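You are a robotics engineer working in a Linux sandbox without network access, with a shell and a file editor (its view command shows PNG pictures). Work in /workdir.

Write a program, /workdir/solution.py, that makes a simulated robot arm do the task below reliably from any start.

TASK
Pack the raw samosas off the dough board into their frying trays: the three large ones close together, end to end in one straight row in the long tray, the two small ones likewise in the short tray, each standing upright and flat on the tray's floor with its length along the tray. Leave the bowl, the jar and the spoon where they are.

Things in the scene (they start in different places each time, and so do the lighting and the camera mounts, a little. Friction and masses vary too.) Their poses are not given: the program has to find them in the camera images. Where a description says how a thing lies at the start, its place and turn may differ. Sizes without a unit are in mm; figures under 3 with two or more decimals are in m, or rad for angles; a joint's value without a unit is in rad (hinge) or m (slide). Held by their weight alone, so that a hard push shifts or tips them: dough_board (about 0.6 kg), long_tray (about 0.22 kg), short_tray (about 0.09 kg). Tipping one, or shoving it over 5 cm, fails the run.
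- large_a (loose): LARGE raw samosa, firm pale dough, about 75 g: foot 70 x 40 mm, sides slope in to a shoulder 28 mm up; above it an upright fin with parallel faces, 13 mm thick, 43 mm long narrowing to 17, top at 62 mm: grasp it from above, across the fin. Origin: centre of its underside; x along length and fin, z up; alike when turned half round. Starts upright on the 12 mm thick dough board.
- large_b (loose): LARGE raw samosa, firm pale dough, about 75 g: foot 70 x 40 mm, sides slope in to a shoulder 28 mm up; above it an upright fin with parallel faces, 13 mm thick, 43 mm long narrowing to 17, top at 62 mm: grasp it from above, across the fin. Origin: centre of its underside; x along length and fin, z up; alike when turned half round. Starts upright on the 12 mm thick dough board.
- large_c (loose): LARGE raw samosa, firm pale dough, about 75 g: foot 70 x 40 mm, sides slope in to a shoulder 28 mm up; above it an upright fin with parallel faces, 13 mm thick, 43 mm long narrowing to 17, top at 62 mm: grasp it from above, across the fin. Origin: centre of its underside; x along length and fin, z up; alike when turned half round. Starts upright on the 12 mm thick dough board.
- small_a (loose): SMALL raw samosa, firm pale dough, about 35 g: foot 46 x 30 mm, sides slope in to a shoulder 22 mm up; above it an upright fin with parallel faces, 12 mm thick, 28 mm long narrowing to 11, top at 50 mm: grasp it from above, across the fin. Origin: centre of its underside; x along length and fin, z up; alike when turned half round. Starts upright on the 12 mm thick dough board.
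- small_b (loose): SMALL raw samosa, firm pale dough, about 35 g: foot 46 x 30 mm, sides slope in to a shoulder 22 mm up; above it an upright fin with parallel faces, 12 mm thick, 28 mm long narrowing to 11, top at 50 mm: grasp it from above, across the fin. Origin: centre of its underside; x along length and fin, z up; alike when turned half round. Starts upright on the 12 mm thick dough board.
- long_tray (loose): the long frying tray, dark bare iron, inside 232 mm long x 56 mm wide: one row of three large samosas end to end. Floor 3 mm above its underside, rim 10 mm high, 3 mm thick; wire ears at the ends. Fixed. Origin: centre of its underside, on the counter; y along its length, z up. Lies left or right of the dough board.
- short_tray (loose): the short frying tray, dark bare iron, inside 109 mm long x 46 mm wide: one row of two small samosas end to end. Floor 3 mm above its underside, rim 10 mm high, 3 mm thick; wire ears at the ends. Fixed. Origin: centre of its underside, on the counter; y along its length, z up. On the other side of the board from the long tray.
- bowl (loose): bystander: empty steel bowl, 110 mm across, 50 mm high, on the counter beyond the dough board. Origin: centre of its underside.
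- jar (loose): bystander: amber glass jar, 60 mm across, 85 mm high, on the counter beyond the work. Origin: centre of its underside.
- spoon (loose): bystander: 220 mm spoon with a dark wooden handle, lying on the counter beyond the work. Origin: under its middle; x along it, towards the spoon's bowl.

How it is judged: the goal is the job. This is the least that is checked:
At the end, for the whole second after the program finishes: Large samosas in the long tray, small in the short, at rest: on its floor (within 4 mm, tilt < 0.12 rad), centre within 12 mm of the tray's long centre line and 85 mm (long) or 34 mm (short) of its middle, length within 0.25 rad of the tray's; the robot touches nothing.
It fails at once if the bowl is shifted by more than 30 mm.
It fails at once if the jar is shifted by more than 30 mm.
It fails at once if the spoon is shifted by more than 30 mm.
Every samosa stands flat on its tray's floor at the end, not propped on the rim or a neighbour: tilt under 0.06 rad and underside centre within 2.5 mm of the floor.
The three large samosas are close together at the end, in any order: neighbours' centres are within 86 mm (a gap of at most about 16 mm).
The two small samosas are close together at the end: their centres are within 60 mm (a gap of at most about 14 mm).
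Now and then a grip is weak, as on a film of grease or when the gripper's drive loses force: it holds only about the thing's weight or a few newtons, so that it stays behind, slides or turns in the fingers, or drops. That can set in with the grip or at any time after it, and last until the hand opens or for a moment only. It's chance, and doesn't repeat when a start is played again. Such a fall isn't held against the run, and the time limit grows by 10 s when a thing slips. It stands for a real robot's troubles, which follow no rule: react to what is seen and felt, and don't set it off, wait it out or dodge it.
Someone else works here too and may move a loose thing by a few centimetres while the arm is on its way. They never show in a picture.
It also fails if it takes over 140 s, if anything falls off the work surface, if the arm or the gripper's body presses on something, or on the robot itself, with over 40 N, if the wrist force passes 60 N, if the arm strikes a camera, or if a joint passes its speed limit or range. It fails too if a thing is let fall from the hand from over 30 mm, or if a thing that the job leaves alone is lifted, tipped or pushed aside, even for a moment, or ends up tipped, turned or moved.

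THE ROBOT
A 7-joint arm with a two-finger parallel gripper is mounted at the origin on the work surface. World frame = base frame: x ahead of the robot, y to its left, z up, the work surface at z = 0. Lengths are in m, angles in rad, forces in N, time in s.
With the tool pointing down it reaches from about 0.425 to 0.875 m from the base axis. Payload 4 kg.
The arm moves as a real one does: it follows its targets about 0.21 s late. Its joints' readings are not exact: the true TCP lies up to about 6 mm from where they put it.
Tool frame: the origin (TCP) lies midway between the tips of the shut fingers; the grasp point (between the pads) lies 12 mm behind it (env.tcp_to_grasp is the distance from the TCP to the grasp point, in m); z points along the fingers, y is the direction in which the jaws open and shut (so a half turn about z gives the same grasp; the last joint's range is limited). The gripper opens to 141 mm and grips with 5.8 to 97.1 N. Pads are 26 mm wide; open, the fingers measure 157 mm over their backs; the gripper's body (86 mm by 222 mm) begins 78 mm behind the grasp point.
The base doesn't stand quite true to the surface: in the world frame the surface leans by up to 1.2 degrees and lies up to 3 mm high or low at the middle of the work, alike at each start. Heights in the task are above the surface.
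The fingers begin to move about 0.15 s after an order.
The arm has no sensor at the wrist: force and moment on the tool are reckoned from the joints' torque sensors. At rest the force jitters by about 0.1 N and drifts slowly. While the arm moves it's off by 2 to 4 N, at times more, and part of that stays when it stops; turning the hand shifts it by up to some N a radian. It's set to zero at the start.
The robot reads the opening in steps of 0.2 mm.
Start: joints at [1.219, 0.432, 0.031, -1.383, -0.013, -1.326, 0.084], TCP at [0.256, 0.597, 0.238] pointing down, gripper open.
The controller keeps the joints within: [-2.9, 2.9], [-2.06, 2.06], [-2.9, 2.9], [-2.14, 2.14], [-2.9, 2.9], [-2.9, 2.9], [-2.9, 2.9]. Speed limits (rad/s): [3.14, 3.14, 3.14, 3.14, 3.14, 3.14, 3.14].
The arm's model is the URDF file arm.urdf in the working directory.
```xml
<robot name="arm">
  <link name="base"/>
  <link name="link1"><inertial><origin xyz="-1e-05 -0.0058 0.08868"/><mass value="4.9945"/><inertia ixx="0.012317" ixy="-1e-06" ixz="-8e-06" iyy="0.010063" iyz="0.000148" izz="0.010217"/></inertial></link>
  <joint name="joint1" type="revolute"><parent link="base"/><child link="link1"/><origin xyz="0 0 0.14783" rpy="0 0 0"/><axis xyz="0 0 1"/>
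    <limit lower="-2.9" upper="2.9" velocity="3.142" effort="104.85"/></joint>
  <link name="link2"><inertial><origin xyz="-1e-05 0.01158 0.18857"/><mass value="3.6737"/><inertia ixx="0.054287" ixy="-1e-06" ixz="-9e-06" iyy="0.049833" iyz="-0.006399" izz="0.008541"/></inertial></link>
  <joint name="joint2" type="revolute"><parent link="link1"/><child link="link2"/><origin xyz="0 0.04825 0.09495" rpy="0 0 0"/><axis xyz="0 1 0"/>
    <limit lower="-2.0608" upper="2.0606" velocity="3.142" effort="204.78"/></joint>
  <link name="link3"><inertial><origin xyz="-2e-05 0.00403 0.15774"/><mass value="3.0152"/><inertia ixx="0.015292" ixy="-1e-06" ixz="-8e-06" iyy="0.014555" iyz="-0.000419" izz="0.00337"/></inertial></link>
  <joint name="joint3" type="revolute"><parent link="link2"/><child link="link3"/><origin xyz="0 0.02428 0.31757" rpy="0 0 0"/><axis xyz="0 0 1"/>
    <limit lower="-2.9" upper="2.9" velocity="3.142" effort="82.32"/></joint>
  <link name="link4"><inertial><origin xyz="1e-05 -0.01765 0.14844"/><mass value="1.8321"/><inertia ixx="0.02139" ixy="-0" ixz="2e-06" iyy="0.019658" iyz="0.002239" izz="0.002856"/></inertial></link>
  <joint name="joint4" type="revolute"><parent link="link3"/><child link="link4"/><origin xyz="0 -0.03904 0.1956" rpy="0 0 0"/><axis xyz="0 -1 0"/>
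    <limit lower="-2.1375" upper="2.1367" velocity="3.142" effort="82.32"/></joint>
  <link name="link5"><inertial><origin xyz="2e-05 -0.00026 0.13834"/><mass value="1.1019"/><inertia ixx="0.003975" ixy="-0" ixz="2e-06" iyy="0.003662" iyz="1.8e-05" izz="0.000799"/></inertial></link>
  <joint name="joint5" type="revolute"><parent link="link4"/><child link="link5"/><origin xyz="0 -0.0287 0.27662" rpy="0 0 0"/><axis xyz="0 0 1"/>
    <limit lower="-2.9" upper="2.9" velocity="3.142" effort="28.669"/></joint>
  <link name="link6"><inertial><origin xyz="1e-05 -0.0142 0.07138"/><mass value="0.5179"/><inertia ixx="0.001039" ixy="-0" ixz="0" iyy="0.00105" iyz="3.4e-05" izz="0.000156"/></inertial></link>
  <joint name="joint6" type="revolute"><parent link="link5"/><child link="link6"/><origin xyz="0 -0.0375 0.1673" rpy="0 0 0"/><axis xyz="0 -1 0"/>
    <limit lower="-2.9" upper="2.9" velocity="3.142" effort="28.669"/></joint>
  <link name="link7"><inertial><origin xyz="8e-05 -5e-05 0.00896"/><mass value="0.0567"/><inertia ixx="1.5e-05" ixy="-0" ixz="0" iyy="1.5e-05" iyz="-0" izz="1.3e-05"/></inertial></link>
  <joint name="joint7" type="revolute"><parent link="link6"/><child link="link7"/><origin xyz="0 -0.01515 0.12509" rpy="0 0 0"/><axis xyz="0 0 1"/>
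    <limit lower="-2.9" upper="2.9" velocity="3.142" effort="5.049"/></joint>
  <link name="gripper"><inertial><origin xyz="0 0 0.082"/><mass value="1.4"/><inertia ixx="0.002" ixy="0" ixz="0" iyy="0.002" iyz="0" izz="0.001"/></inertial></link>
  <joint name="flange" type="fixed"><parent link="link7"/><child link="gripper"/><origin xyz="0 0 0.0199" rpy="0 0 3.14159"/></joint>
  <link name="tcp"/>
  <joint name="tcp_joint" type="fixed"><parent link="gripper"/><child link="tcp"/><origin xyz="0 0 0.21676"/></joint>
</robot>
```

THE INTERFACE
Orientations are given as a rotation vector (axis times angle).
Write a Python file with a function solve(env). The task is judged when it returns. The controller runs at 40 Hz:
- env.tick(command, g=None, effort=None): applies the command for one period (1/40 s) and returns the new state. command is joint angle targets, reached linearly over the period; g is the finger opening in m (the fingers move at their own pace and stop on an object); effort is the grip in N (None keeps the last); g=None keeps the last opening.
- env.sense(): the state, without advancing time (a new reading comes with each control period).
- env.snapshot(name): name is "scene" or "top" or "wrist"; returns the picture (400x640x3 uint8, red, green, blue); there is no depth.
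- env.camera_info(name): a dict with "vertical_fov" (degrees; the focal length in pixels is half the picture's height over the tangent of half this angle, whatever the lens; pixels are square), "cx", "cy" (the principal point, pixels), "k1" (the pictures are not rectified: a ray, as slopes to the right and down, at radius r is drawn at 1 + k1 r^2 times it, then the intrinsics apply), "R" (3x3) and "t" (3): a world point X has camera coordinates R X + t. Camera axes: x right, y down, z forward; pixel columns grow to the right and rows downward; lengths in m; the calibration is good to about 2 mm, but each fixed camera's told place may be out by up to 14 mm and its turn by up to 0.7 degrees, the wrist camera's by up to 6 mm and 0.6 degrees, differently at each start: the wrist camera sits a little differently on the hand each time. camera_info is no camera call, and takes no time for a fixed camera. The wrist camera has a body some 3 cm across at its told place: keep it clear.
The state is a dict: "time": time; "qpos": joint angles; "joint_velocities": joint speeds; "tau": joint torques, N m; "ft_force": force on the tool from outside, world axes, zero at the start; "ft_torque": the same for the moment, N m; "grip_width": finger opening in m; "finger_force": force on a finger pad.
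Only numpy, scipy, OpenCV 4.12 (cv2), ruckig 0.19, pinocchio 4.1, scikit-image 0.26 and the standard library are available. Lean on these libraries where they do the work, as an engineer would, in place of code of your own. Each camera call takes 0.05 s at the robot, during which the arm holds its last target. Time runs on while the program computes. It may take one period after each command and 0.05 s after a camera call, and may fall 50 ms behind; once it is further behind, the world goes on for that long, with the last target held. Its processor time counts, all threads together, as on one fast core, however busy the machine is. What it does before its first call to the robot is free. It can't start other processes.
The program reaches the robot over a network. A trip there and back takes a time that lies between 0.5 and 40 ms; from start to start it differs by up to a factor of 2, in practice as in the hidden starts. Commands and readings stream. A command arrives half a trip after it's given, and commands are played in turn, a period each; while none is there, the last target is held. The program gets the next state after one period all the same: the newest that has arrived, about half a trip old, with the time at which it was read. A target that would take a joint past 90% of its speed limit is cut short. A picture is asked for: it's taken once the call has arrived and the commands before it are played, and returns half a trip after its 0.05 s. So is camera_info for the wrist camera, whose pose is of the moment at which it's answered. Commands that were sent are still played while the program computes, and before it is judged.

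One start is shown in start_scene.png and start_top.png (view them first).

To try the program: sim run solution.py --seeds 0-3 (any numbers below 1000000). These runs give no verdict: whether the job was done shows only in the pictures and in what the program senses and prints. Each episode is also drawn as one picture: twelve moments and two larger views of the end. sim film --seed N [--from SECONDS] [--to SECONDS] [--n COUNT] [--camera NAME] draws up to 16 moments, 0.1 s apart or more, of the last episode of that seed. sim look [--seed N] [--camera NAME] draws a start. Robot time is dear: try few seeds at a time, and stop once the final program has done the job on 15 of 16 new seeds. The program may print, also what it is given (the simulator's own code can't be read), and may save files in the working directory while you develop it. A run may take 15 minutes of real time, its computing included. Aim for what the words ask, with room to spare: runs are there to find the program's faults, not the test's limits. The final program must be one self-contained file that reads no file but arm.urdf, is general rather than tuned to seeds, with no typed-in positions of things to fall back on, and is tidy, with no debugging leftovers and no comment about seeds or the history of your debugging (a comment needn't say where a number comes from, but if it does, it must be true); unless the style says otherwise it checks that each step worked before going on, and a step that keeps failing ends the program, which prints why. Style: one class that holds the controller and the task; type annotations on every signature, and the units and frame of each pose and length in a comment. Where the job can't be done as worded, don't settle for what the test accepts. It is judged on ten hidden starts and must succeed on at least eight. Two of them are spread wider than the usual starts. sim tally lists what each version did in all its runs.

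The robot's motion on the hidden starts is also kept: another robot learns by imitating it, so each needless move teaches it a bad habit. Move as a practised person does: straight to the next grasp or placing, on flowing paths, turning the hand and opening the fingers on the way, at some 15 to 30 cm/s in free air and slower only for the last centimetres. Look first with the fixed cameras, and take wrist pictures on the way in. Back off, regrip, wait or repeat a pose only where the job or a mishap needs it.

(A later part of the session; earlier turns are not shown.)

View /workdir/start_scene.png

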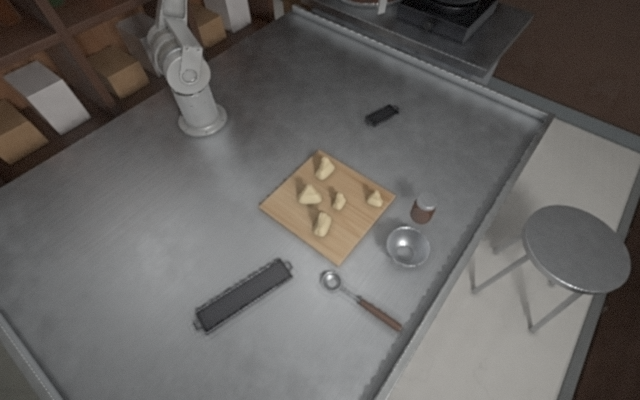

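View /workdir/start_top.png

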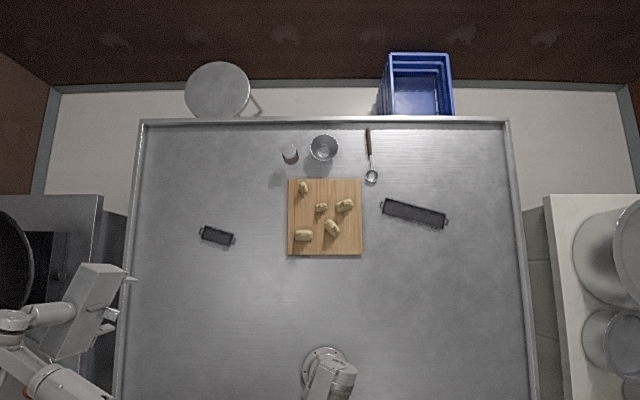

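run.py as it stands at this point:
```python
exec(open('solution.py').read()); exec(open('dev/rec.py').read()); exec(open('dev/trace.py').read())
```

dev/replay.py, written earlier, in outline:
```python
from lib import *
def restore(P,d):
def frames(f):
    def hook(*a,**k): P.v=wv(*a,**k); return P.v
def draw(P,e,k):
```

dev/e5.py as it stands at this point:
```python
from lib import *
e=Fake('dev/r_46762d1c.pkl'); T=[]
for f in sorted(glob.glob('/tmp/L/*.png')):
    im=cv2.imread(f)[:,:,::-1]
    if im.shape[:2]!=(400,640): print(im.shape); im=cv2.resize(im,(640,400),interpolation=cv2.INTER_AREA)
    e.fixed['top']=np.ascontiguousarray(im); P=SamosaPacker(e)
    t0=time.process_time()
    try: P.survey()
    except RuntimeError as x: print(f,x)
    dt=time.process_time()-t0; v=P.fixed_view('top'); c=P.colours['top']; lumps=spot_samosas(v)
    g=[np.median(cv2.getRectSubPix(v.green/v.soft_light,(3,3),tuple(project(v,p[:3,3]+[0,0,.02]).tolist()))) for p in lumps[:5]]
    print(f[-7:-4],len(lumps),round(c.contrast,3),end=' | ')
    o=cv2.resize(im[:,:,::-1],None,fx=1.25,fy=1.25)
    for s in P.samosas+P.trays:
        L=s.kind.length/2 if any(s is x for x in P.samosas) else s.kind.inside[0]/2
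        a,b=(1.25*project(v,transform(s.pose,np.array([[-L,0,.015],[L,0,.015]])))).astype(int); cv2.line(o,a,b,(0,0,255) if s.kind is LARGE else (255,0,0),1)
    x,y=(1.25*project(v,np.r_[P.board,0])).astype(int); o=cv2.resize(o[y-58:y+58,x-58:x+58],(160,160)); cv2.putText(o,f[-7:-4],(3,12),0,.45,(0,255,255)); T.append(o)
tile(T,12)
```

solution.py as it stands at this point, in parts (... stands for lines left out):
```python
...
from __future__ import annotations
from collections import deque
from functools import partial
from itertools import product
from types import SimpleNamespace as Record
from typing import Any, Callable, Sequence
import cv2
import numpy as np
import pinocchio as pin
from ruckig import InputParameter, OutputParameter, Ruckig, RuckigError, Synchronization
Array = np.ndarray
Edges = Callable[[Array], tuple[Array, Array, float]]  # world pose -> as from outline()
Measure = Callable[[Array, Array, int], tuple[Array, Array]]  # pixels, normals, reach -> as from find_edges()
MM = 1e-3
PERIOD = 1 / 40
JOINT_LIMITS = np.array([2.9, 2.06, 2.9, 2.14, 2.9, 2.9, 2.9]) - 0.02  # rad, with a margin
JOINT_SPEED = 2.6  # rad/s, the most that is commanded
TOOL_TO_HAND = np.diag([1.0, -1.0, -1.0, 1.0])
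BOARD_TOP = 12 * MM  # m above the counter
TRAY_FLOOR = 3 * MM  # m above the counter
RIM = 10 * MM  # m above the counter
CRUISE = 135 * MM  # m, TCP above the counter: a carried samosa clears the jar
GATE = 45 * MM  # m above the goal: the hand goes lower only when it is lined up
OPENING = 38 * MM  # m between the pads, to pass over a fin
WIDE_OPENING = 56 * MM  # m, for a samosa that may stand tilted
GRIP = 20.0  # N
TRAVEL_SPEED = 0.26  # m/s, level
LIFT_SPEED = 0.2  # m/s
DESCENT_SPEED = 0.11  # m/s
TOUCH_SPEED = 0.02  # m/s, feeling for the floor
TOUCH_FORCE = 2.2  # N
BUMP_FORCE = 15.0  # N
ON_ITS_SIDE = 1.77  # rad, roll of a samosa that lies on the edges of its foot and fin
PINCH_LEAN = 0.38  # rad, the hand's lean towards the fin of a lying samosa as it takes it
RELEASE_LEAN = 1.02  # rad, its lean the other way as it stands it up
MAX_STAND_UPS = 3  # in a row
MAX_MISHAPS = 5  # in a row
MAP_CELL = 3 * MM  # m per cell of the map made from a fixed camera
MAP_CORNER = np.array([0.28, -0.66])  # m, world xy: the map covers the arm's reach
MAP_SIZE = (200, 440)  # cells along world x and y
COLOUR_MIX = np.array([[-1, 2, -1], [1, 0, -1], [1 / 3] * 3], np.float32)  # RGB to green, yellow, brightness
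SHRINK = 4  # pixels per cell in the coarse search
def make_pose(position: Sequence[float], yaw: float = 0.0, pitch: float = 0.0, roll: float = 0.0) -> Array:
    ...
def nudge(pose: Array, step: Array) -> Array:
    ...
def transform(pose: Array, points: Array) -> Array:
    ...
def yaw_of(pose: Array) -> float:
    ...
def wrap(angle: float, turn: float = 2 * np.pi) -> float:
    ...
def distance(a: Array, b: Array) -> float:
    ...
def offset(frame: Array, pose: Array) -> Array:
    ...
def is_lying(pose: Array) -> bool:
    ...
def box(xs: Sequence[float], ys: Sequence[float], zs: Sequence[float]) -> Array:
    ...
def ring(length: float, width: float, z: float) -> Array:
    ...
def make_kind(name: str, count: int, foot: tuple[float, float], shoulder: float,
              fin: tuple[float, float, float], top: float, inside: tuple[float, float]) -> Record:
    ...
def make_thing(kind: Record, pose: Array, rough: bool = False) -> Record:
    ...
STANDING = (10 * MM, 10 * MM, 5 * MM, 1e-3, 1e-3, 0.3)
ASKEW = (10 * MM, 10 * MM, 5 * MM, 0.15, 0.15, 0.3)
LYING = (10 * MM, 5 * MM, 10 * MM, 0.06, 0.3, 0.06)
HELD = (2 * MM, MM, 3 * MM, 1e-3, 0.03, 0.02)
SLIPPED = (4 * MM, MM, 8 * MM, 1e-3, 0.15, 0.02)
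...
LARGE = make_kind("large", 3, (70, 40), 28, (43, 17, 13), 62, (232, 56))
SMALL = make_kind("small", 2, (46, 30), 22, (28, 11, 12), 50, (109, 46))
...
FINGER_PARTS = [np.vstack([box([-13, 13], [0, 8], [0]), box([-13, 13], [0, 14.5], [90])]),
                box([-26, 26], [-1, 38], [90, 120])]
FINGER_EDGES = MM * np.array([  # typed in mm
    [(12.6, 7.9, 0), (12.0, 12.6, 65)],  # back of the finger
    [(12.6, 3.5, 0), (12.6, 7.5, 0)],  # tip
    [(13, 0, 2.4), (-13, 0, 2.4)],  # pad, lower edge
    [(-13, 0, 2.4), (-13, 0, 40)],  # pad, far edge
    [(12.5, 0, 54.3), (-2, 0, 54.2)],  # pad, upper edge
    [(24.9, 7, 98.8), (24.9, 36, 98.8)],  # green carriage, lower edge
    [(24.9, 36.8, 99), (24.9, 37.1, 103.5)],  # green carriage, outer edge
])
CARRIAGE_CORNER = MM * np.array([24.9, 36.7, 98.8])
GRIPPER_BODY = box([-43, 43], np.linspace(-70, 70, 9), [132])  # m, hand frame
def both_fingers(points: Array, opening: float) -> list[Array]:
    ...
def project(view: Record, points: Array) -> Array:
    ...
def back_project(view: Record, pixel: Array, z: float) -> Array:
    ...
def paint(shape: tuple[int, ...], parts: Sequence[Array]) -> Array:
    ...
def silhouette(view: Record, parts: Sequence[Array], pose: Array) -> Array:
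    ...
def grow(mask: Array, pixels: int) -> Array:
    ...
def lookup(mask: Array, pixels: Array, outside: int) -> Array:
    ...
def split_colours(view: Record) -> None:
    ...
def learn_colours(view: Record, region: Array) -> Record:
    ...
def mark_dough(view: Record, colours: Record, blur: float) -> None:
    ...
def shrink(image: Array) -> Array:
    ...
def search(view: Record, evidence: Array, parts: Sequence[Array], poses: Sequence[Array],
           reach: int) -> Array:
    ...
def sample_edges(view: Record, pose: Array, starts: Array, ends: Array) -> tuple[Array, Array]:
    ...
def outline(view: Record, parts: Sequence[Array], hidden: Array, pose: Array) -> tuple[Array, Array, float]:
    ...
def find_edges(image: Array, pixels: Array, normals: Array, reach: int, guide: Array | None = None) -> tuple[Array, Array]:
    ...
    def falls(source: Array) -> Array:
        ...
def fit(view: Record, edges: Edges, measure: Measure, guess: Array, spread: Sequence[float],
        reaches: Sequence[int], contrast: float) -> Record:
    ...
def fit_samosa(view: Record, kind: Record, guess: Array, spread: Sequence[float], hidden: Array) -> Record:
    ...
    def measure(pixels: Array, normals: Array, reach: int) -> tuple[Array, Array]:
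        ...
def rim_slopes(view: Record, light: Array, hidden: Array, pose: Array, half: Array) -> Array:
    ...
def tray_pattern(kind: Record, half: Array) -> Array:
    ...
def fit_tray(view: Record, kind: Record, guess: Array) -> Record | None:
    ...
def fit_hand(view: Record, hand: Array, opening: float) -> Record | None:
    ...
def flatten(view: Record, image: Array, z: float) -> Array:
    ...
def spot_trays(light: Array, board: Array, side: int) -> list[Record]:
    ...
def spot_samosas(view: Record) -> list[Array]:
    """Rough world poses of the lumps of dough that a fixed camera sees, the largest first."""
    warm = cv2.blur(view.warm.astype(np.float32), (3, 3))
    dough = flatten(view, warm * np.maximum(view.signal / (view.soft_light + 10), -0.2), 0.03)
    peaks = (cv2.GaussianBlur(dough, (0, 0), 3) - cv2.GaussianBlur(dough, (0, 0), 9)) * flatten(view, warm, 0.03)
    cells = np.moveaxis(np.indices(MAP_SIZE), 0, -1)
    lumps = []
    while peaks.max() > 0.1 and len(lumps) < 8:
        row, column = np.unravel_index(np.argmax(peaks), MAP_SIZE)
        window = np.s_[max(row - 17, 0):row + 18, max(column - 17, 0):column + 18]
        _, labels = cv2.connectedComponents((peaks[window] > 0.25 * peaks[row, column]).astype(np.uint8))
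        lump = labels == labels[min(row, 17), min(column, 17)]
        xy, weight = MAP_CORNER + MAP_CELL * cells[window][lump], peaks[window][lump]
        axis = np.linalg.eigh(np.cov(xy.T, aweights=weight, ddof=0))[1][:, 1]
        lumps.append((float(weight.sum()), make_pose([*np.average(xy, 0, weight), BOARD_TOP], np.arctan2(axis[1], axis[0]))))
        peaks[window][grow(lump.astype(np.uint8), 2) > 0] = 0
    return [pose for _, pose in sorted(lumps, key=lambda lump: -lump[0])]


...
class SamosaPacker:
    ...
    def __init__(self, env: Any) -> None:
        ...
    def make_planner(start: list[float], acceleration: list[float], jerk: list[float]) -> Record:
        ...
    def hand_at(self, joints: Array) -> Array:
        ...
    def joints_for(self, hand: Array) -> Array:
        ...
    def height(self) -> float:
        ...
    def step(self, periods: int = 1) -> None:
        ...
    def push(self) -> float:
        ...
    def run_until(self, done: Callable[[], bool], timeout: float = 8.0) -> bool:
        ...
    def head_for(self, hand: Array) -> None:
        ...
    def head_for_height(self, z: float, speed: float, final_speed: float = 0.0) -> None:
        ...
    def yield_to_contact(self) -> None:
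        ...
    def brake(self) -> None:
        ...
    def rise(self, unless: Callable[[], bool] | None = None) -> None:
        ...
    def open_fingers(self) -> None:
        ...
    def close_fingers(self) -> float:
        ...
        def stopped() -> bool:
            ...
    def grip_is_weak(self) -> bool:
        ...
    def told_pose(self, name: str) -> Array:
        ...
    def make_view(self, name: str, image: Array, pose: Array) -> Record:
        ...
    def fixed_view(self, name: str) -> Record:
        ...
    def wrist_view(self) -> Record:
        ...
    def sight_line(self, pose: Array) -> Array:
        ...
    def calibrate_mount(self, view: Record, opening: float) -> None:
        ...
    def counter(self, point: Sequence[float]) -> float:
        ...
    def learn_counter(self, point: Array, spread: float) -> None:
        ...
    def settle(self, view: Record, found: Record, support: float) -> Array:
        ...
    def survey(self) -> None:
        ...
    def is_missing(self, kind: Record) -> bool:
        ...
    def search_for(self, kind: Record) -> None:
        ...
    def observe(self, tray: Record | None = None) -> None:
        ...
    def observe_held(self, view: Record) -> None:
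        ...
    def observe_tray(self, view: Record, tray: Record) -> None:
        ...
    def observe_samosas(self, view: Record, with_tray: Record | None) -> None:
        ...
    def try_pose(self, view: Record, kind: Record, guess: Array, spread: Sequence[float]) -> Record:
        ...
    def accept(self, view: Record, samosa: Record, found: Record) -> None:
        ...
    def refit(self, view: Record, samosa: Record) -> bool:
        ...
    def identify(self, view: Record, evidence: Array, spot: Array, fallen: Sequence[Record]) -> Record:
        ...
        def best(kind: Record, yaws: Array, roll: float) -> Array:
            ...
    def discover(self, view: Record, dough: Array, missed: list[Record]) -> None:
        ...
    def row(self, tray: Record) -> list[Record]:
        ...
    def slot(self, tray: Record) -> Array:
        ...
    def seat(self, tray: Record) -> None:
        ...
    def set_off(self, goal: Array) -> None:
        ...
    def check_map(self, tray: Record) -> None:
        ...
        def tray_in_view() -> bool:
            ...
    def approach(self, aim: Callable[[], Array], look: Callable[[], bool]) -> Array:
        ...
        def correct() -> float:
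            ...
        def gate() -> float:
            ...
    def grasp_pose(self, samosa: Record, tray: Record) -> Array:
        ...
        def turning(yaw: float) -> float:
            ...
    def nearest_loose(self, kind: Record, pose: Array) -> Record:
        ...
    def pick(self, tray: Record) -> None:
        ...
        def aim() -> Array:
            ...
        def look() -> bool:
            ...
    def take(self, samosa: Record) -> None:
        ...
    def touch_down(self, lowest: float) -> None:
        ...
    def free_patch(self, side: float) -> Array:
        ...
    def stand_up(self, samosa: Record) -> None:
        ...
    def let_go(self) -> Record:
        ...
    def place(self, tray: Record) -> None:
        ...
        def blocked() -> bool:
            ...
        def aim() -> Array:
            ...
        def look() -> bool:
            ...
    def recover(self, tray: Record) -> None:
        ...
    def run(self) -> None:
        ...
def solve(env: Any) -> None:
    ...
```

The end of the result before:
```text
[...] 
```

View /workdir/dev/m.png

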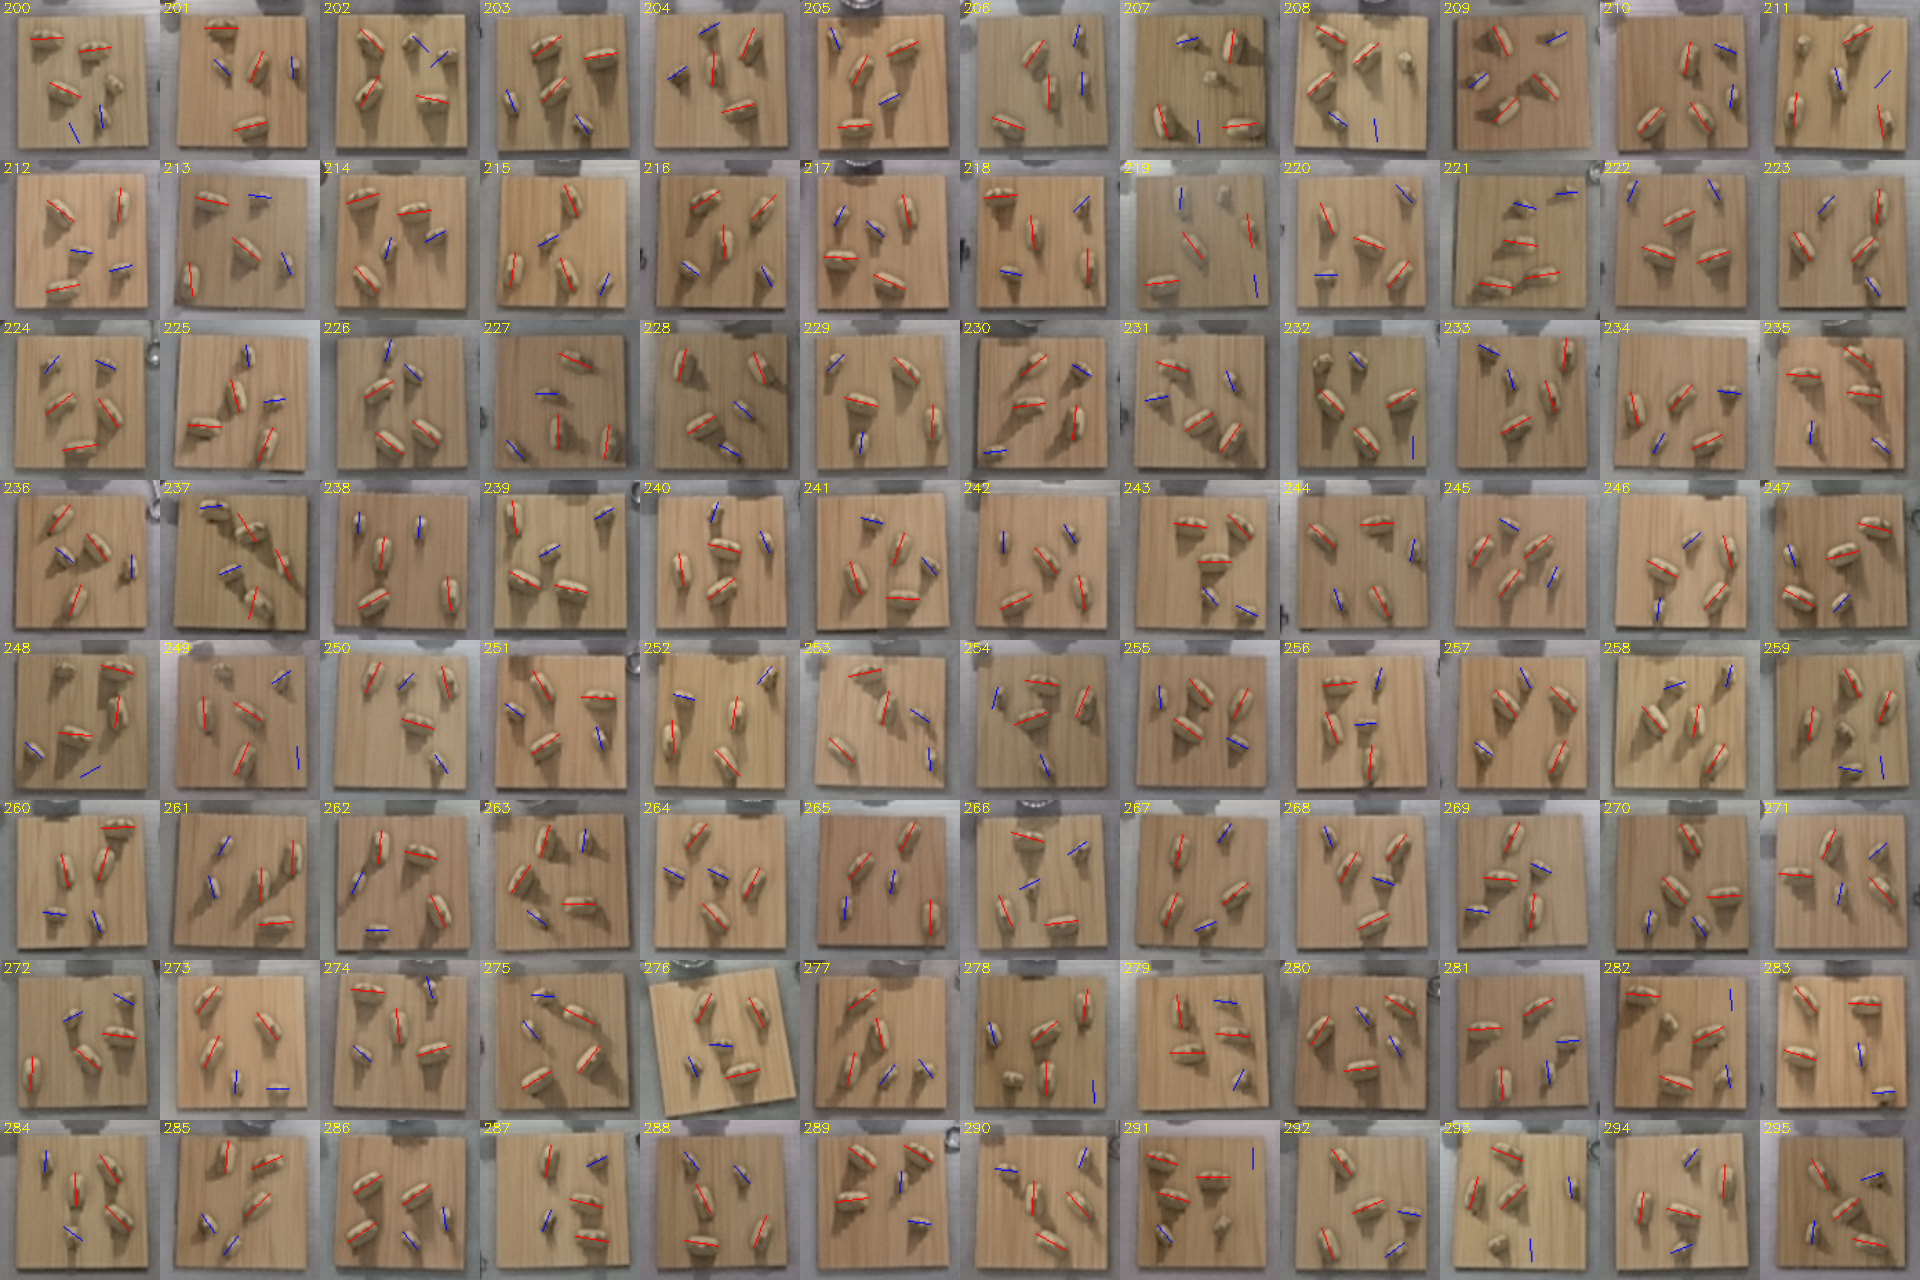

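```bash
cd /workdir && python3 - <<'E'
s=open('solution.py').read()
def rep(a,b):
    global s
    assert s.count(a)==1,a
    s=s.replace(a,b)
rep('''    cells = np.moveaxis(np.indices(MAP_SIZE), 0, -1)
    lumps = []''','''    light = np.log(flatten(view, view.light, 0.03) + 8)
    inner = cv2.erode(flatten(view, view.warm, 0.03), np.ones((7, 7), np.uint8)).astype(np.float32)
    shading = inner * abs(cv2.GaussianBlur(light, (0, 0), 0.7) - cv2.GaussianBlur(light, (0, 0), 2))
    relief = cv2.GaussianBlur(shading, (0, 0), 4) / (cv2.GaussianBlur(inner, (0, 0), 4) + 0.01)
    spot_samosas.relief = relief
    peaks *= np.clip(relief / 0.012 - 0.5, 0, 1)  # a pale patch of wood has none
    cells = np.moveaxis(np.indices(MAP_SIZE), 0, -1)
    lumps = []''')
open('solution.py','w').write(s)
s=open('dev/e5.py').read()
s=s.replace("round(c.contrast,3)","[int(1e3*spot_samosas.relief[tuple(((p[:2,3]-MAP_CORNER)/MAP_CELL).astype(int))]) for p in lumps]")
open('dev/e5.py','w').write(s)
E
python3 dev/e5.py
```

View /workdir/dev/m.png

```text
200 6 [51, 41, 48, 53, 47, 17] | 201 5 [47, 48, 52, 59, 47] | 202 8 [75, 65, 58, 38, 48, 31, 12, 32] | 203 6 [69, 62, 61, 72, 56, 27] | 204 6 [58, 53, 54, 46, 65, 16] | 205 6 [62, 50, 49, 54, 51, 18] | 206 5 [44, 50, 48, 55, 52] | 207 7 [70, 51, 62, 54, 44, 19, 17] | 208 8 [55, 56, 64, 59, 53, 23, 26, 16] | 209 5 [48, 57, 45, 65, 47] | 210 6 [57, 56, 50, 61, 45, 13] | 211 6 [49, 61, 59, 46, 40, 48] | 212 5 [40, 49, 57, 47, 44] | 213 5 [45, 44, 46, 46, 42] | 214 5 [60, 43, 47, 56, 56] | 215 5 [55, 65, 61, 56, 58] | 216 6 [57, 58, 52, 47, 64, 37] | 217 5 [58, 60, 56, 63, 58] | 218 5 [49, 50, 57, 56, 59] | 219 7 [45, 30, 32, 29, 13, 33, 9] | 220 5 [55, 51, 47, 45, 39] | 221 6 [46, 46, 43, 45, 38, 14] | 222 6 [50, 49, 45, 40, 40, 14] | 223 5 [67, 67, 58, 36, 59] | 224 5 [47, 45, 54, 39, 43] | 225 5 [67, 57, 52, 65, 55] | 226 5 [59, 55, 48, 45, 58] | 227 5 [48, 49, 44, 49, 39] | 228 6 [50, 58, 53, 39, 56, 20] | 229 6 [57, 57, 48, 58, 52, 21] |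 230 5 [71, 51, 55, 63, 65] | 231 6 [65, 47, 49, 45, 48, 23] | 232 6 [66, 71, 54, 58, 16, 57] | 233 5 [61, 72, 74, 49, 57] | 234 5 [61, 54, 58, 48, 60] | 235 5 [43, 44, 48, 53, 49] | 236 6 [48, 50, 72, 73, 58, 28] | 237 8 [48, 64, 74, 59, 65, 11, 29, 15] | 238 5 [58, 45, 52, 51, 57] | 239 7 [68, 60, 71, 58, 61, 29, 14] | 240 5 [63, 66, 62, 71, 51] | 241 5 [54, 39, 46, 56, 56] | 242 5 [47, 50, 59, 45, 55] | 243 5 [56, 61, 51, 55, 58] | 244 5 [48, 44, 52, 47, 52] | 245 5 [42, 52, 49, 45, 49] | 246 5 [63, 60, 59, 48, 40] | 247 5 [72, 78, 53, 51, 67] | 248 8 [68, 57, 45, 67, 13, 45, 30, 18] | 249 7 [48, 38, 44, 50, 18, 36, 18] | 250 5 [42, 54, 52, 49, 45] | 251 7 [55, 48, 59, 56, 66, 19, 14] | 252 6 [59, 50, 53, 68, 55, 13] | 253 5 [46, 53, 40, 51, 37] | 254 7 [61, 43, 44, 49, 49, 13, 13] | 255 5 [53, 57, 61, 49, 57] | 256 5 [44, 56, 49, 43, 50] | 257 5 [68, 47, 48, 74, 42] | 258 6 [47, 63, 59, 48, 52, 19] | 259 7 [50, 74, 72, 57, 58, 22, 42] | 260 5 [45, 60, 48, 53, 65] | 261 5 [45, 55, 57, 67, 48] | 262 5 [60, 69, 54, 53, 51] | 263 5 [44, 62, 54, 63, 50] | 264 6 [48, 53, 67, 51, 60, 15] | 265 5 [41, 44, 46, 54, 52] | 266 7 [56, 56, 46, 66, 51, 13, 22] | 267 5 [59, 53, 70, 55, 59] | 268 5 [47, 58, 65, 55, 57] | 269 5 [47, 61, 58, 65, 53] | 270 5 [58, 60, 50, 49, 63] | 271 5 [47, 57, 45, 49, 54] | 272 6 [48, 58, 57, 51, 60, 22] | 273 5 [43, 50, 51, 40, 43] | 274 6 [56, 44, 47, 57, 60, 21] | 275 8 [53, 43, 69, 52, 48, 15, 38, 32] | 276 6 [53, 57, 51, 64, 47, 19] | 277 6 [49, 69, 47, 55, 49, 23] | 278 8 [50, 59, 55, 72, 60, 17, 25, 38] | 279 5 [56, 49, 45, 56, 40] | 280 5 [62, 62, 52, 48, 56] | 281 5 [50, 44, 48, 52, 49] | 282 7 [56, 55, 55, 50, 59, 15, 30] | 283 5 [51, 55, 61, 63, 43] | 284 7 [55, 49, 64, 53, 46, 23, 16] | 285 5 [61, 40, 56, 71, 46] | 286 5 [58, 52, 56, 61, 49] | 287 6 [46, 52, 49, 52, 75, 18] | 288 5 [66, 58, 54, 55, 51] | 289 5 [70, 62, 68, 64, 69] | 290 5 [53, 71, 38, 62, 52] | 291 6 [50, 63, 58, 70, 49, 21] | 292 5 [52, 60, 47, 58, 43] | 293 6 [54, 48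, 48, 62, 51, 15] | 294 5 [51, 42, 51, 46, 62] | 295 6 [56, 51, 51, 66, 57, 19] |
```

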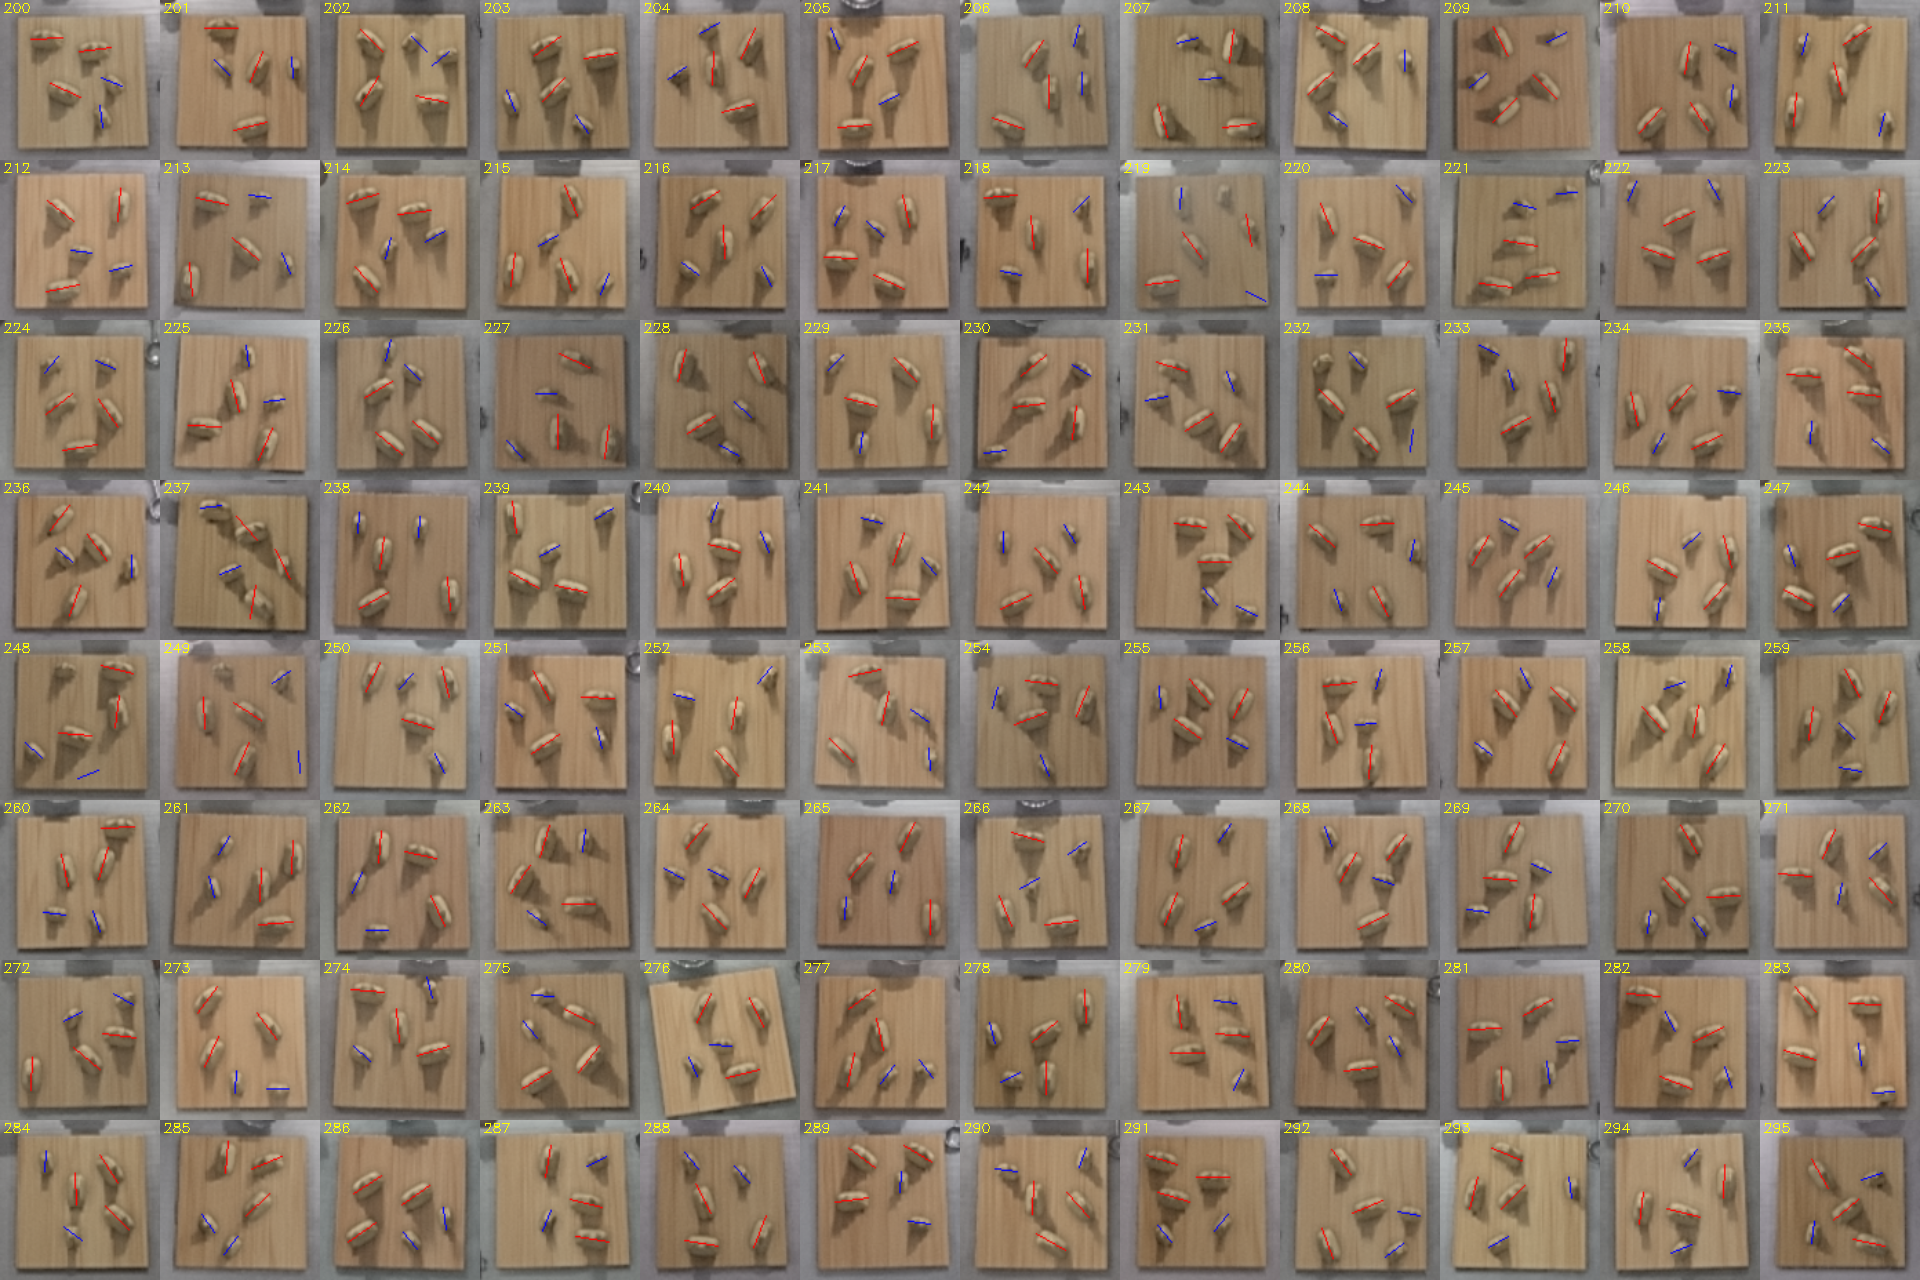

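```bash
cd /workdir && sed -i 's|peaks \*= np.clip(relief / 0.012 - 0.5, 0, 1)|peaks *= np.clip((relief - 0.015) / 0.02, 0, 1)|' solution.py && python3 dev/e5.py | tr '|' '\n' | awk '$2!=5'; sed -i '/spot_samosas.relief/d' solution.py; touch dev/VERB; sim run run.py --seeds 100,237,101 > dev/o.txt; grep -v "cpu0.0[0-4]" dev/o.txt | cut -c1-200; grep -c cpu dev/o.txt
```

```text
 202 7 [75, 65, 59, 52, 53, 35, 43] 
 203 6 [69, 62, 61, 72, 56, 28] 
 205 6 [62, 50, 49, 54, 51, 39] 
 207 6 [70, 51, 62, 54, 46, 25] 
 208 6 [55, 56, 64, 59, 53, 34] 
 211 6 [49, 63, 59, 55, 45, 48] 
 216 6 [59, 58, 56, 64, 49, 39] 
 236 6 [49, 50, 72, 73, 58, 40] 
 237 6 [51, 64, 74, 67, 59, 30] 
 239 6 [68, 60, 71, 58, 61, 33] 
 248 7 [68, 57, 45, 67, 45, 27, 34] 
 259 7 [50, 74, 72, 57, 58, 31, 42] 
 275 8 [53, 43, 69, 52, 48, 40, 33, 32] 
 278 7 [50, 55, 62, 72, 60, 35, 38] 
 284 6 [48, 55, 64, 53, 46, 40] 
 
seed 100: ran (43.79 s, 0.07 s of it while the program computed)
  peaks (forces smoothed over 0.04 s; joint_speed as a share of its limit): {'wrist_N': 11.12, 'joint_speed': 0.42}
  printed:
     2.27+0.18 cpu0.066 z143 eta0.56 -   l[459.5  42.6] l[528.1  -8.7] l[577.4  93.5] s[603.1  13.4] 5
     2.88+0.19 cpu0.061 z110 eta0.01 -   l[527.2  -6. ] l[576.4  95.7] s[453.  -83.9] s[602.4  15.1] 5
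      touch t8.0 push 2.3 foot-floor 1.8 held [  0.2   0.2 -32.9] plane [-0.0031  0.0011  0.0041] ff 20
      touch t16.8 push 3.2 foot-floor 1.9 held [  1.5   0.1 -31.8] plane [-0.0026 -0.0055  0.0057] ff 20
     17.41+0.17 cpu0.050 z101 eta0.00 T (True, array([607.6, 375.6,  -0.6]), 1.516)  l*[612.5 451.6] l[607.7 374.8] 5
     22.83+0.32 cpu0.096 z87 eta0.00 T (True, array([606.3, 372.9,  -0.2]), 1.518) ('H', array([ -0.5,  -0. , -33. ]), array([-0.,  0., -0.])) l*[606.8 378.1] 4
     23.43+0.32 cpu0.105 z51 eta0.00 T (True, array([606.7, 373. ,  -0.3]), 1.518) ('H', array([ -0.4,   0.1, -32.6]), array([-0., -0., -0.])) l*[607.2 377. ] 4
      touch t24.8 push 2.2 foot-floor -2.5 held [ -0.4   0.1 -32.6] plane [-0.0026 -0.0042  0.0062] ff 12
     25.37+0.32 cpu0.092 z126 eta0.00 T (True, array([607. , 374.1,  -0.3]), 1.516)  l*[607.5 377. ] l[603.7 300. ] 5
      touch t33.8 push 3.4 foot-floor 0.8 held [  0.7  -0.1 -26.5] plane [-0.0021 -0.0002  0.0051] ff 20
      touch t41.3 push 2.9 foot-floor 1.9 held [  1.1  -0.1 -26.7] plane [-0.0019  0.0011  0.0043] ff 20
       large [[76.2, -0.8, 0.007], [2.9, -0.4, 0.006], [-74.2, -0.7, 0.002]]
       small [[27.8, 1.5, -0.015], [-24.6, 0.3, -0.004]]
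       mount 3 [ 88.3   3.5 197. ]
    All five samosas are packed.
    log dev/r_8d90302a.pkl
seed 237: ran (46.08 s, 0.06 s of it while the program computed)
  peaks (forces smoothed over 0.04 s; joint_speed as a share of its limit): {'wrist_N': 13.74, 'joint_speed': 0.42}; upsets: ['long_tray was moved 26 mm at 23.9 s']
  printed:
     1.70+0.17 cpu0.058 z172 eta1.23 T (True, array([582.6, 310.1,   0.1]), 1.606)   5
     2.99+0.34 cpu0.122 z94 eta0.00 -   l[658.1  53.3] s[521.9  16.4] 5
     3.66+0.28 cpu0.097 z84 eta0.00 -   l[454.6 -47.3] l[657.3  55.2] s[519.7  18.6] 5
      touch t9.0 push 5.4 foot-floor -1.7 held [  0.7   0.1 -26.1] plane [-0.0015  0.0025  0.0021] ff 20
     11.60+0.44 cpu0.138 z134 eta0.04 -   l[606.3 -29. ] l[655.7  52. ] 5
     12.09+0.29 cpu0.088 z115 eta0.00 -   l[606.  -24.9] s[534.8 -96.7] 5
     12.83+0.33 cpu0.097 z83 eta0.00 -   l[606.5 -24.2] s[535.3 -96. ] 5
     13.32+0.28 cpu0.090 z58 eta0.00 -   l[606.4 -23.8] l[655.3  56.9] s[535.2 -95.9] 5
     16.02+0.27 cpu0.088 z132 eta0.48 T (True, array([578.8, 314.3,  -0.2]), 1.608) ('H', array([ -0.5,  -0.1, -28.8]), array([-0.  ,  0.01, -0.  ])) l[657.9  57. ] 4
      touch t18.1 push 2.5 foot-floor 0.7 held [  0.1  -0.  -26.9] plane [-0.0022  0.0053  0.0056] ff 20
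     20.51+0.34 cpu0.111 z91 eta0.00 -   l[453.7 -49.6] l[607.8 -28.4] l[656.4  53. ] 5
     21.07+0.29 cpu0.089 z64 eta0.00 -   l[452.4 -47.4] l[607.5 -26.5] l[656.1  55. ] 5
     24.52+0.27 cpu0.079 z133 eta0.48 T (True, array([ 601. , -355.3,   -3.9]), -1.568) ('H', array([  1.1,   0.1, -33.6]), array([ 0.  , -0.01, -0.  ]))  4
      touch t26.7 push 2.7 foot-floor 2.1 held [  1.4  -0.  -32.8] plane [-0.0024  0.0094  0.0065] ff 20
     29.00+0.24 cpu0.055 z130 eta0.31 -    5
     29.37+0.28 cpu0.080 z103 eta0.00 -   l[455.3 -42.4] 5
     29.85+0.24 cpu0.065 z82 eta0.00 -   l[455.7 -43.2] 5
      touch t34.5 push 3.0 foot-floor 1.1 held [  1.4  -0.  -31.6] plane [-0.0022  0.0084  0.0061] ff 20
     37.19+0.29 cpu0.081 z92 eta0.00 -   l[656.3  57.4] 5
     37.58+0.24 cpu0.060 z82 eta0.00 -   l[655.8  55.3] 5
    38.8 s: the grip is weak
     41.62+0.38 cpu0.117 z134 eta0.36 T (True, array([ 603.3, -355.8,   -3.7]), -1.551) ('H', array([ -0.3,   0. , -34.3]), array([ 0., -0.,  0.]))  4
      touch t43.7 push 4.6 foot-floor 3.2 held [  0.4   0.  -32.2] plane [-0.0022  0.0086  0.006 ] ff 20
     44.26+0.32 cpu0.091 z124 eta0.00 T (True, array([ 602.6, -353.5,   -3.8]), -1.553)  l*[ 603.7 -355.6] l[ 602.6 -277.2] 5
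       small [[25.2, -0.4, 0.011], [-26.8, -0.3, 0.002]]
       large [[76.7, 0.1, 0.014], [2.1, 1.1, -0.001], [-76.3, 1.3, 0.003]]
       mount 3 [ 86.6   4.6 196.5]
    All five samosas are packed.
    log dev/r_907681ce.pkl
seed 101: ran (42.02 s, 0.06 s of it while the program computed)
  peaks (forces smoothed over 0.04 s; joint_speed as a share of its limit): {'wrist_N': 13.69, 'joint_speed': 0.31}
  printed:
     2.92+0.19 cpu0.061 z107 eta0.02 -   l[448.2  63. ] l[591.8  57.6] s[510.8 -25.6] 5
      touch t8.1 push 2.7 foot-floor 4.0 held [  0.3   0.1 -32.2] plane [-0.0008  0.0008 -0.002 ] ff 20
      touch t15.1 push 4.2 foot-floor 1.9 held [  0.9   0.1 -32.4] plane [-0.0011 -0.001   0.0014] ff 20
     20.66+0.22 cpu0.067 z98 eta0.00 T (True, array([585. , 286.7,  -0.7]), 1.764) ('H', array([  0.7,   0.1, -33.4]), array([-0.  ,  0.01, -0.  ])) l*[585.2 287.9] 4
     21.27+0.22 cpu0.071 z60 eta0.00 T (True, array([585.3, 286.8,  -0.8]), 1.765) ('H', array([  1. ,   0.1, -32.9]), array([-0.,  0., -0.])) l*[585.3 288.3] 4
      touch t22.3 push 3.4 foot-floor 2.4 held [  1.    0.1 -32.9] plane [-0.0011 -0.0013  0.0015] ff 20
     22.92+0.32 cpu0.105 z126 eta0.00 T (True, array([585.4, 286.4,  -0.7]), 1.764)  l*[585.4 288.6] l[601.1 212.7] 5
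    26.6 s: the grip is weak
      touch t31.6 push 2.7 foot-floor 3.2 held [ -0.1  -0.  -29.2] plane [-0.0012 -0.003   0.0024] ff 20
      touch t39.5 push 4.2 foot-floor 0.8 held [  0.7  -0.1 -26.9] plane [-0.0011 -0.0029  0.0021] ff 20
       large [[75.2, -0.8, 0.001], [2.1, -0.4, 0.002], [-75.3, -1.2, 0.009]]
       small [[25.9, -0.0, 0.016], [-25.7, 0.1, -0.0]]
       mount 3 [ 86.8   4.1 196.4]
    All five samosas are packed.
    log dev/r_d18e5880.pkl
seed 100 drawn, picture: /workdir/pics/film_37_100.png
seed 101 drawn, picture: /workdir/pics/film_37_101.png
seed 237 drawn, picture: /workdir/pics/film_37_237.png
3 run
102
```

```bash
cd /workdir && cat > dev/e13.py <<'E'
from replay import *
import cProfile,pstats
pr=cProfile.Profile(); N=[]
for f in sys.argv[1:]:
    for k,e,P,tr in frames(glob.glob(f'dev/r_{f}*')[0]):
        L=[]; idf=SamosaPacker.identify
        def i2(v,ev,spot,fallen): r=idf(P,v,ev,spot,fallen); L.append((project(v,spot).astype(int).tolist(),len(fallen),round(r.agree,2),round(float(r.seen),2))); return r
        P.identify=i2
        pr.enable(); t=time.process_time(); P.observe(tr); t=time.process_time()-t; pr.disable(); N.append(t)
        if L: print(f,k,'T' if tr else '-',round(t,3),L)
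print(len(N),np.mean(N))
pstats.Stats(pr).sort_stats('cumtime').print_stats(16)
E
python3 dev/e13.py 8d90 9076 d18e | cut -c1-170
```

```text
8d90 0 - 0.1 [([619, 270], 0, 1.0, 0.42)]
8d90 1 - 0.074 [([418, 271], 0, 0.9, 0.25)]
8d90 7 - 0.048 [([340, 293], 0, 0.92, 0.31)]
8d90 18 T 0.098 [([325, 8], 1, 0.78, 0.29)]
8d90 19 T 0.108 [([329, 9], 1, 0.86, 0.31)]
8d90 20 T 0.095 [([332, 9], 1, 0.55, 0.34)]
9076 1 - 0.134 [([224, 253], 0, 0.25, 0.99), ([217, 182], 0, 0.61, 1.0), ([314, 283], 0, 0.41, 0.61), ([426, 275], 0, 0.88, 0.3)]
9076 2 - 0.113 [([177, 251], 0, 0.87, 1.0), ([332, 239], 0, 0.52, 0.73), ([424, 273], 0, 0.75, 0.26)]
9076 3 - 0.055 [([339, 254], 0, 0.53, 0.46)]
9076 8 - 0.138 [([232, 264], 0, 0.39, 0.51), ([432, 78], 0, 0.47, 1.0), ([484, 126], 0, 0.59, 1.0), ([325, 260], 1, 0.5, 0.43)]
9076 9 - 0.087 [([228, 252], 0, 0.79, 0.55), ([225, 8], 1, 0.93, 0.3), ([183, 275], 0, 0.39, 0.41)]
9076 10 - 0.106 [([222, 265], 0, 0.61, 0.44), ([183, 9], 1, 1.0, 0.33)]
9076 11 - 0.092 [([226, 268], 0, 0.46, 0.5), ([141, 276], 0, 0.41, 0.47), ([189, 235], 0, 0.37, 0.89)]
9076 12 T 0.083 [([493, 264], 0, 0.46, 1.0), ([463, 275], 0, 0.53, 0.51)]
9076 16 - 0.102 [([399, 211], 0, 0.45, 0.93), ([340, 275], 0, 0.33, 0.31), ([103, 137], 0, 0.36, 1.0), ([306, 267], 0, 0.5, 0.35)]
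9076 17 - 0.086 [([413, 214], 0, 0.51, 1.0), ([339, 280], 0, 0.46, 0.43), ([303, 269], 0, 0.46, 0.36)]
9076 18 T 0.074 [([20, 296], 0, 0.83, 0.27), ([97, 276], 0, 0.45, 0.64)]
9076 22 - 0.058 [([466, 267], 0, 0.5, 0.68), ([421, 255], 0, 0.68, 0.54)]
9076 23 - 0.078 [([406, 222], 0, 0.48, 0.95), ([336, 271], 0, 0.29, 0.68), ([310, 293], 0, 0.3, 0.4)]
9076 24 - 0.06 [([398, 217], 0, 0.36, 0.76), ([317, 273], 0, 0.42, 0.63)]
9076 29 - 0.079 [([280, 148], 0, 0.49, 1.0), ([591, 99], 0, 0.34, 0.57), ([266, 67], 0, 0.57, 1.0)]
9076 30 - 0.058 [([288, 115], 0, 0.48, 1.0), ([267, 9], 0, 0.73, 0.36)]
9076 31 T 0.101 [([526, 286], 0, 0.4, 0.68), ([273, 241], 0, 0.61, 0.55), ([436, 267], 0, 0.54, 0.44)]
9076 34 T 0.095 [([317, 11], 1, 0.48, 0.38)]
d18e 1 - 0.06 [([303, 302], 0, 1.0, 0.16)]
d18e 7 - 0.047 [([422, 272], 0, 0.8, 0.34)]
d18e 16 T 0.067 [([328, 8], 1, 1.0, 0.34)]
d18e 17 T 0.066 [([325, 10], 1, 1.0, 0.34)]
d18e 18 T 0.096 [([336, 10], 1, 0.55, 0.34)]
102 0.04784653144117645
         1363650 function calls (1360120 primitive calls) in 4.910 seconds

   Ordered by: cumulative time
   List reduced from 566 to 16 due to restriction <16>

   ncalls  tottime  percall  cumtime  percall filename:lineno(function)
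      102    0.003    0.000    4.905    0.048 /workdir/solution.py:786(observe)
      102    0.038    0.000    2.573    0.025 /workdir/solution.py:827(observe_samosas)
      586    0.152    0.000    1.786    0.003 /workdir/solution.py:332(fit)
      515    0.004    0.000    1.619    0.003 /workdir/solution.py:360(fit_samosa)
      102    0.048    0.000    1.479    0.015 /workdir/solution.py:906(discover)
      467    0.007    0.000    1.429    0.003 /workdir/solution.py:849(try_pose)
       58    0.001    0.000    1.345    0.023 /workdir/dev/e13.py:7(i2)
       58    0.003    0.000    1.341    0.023 /workdir/solution.py:883(identify)
       62    0.001    0.000    1.163    0.019 /workdir/solution.py:817(observe_tray)
       62    0.111    0.002    1.153    0.019 /workdir/solution.py:397(fit_tray)
     1811    0.151    0.000    0.947    0.001 /workdir/solution.py:293(outline)
      102    0.013    0.000    0.896    0.009 /workdir/dev/replay.py:11(hook)
      316    0.004    0.000    0.888    0.003 /workdir/solution.py:872(refit)
      102    0.005    0.000    0.883    0.009 /workdir/solution.py:697(wrist_view)
     1625    0.714    0.000    0.714    0.000 {matchTemplate}
      144    0.009    0.000    0.631    0.004 /workdir/solution.py:886(best)
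```

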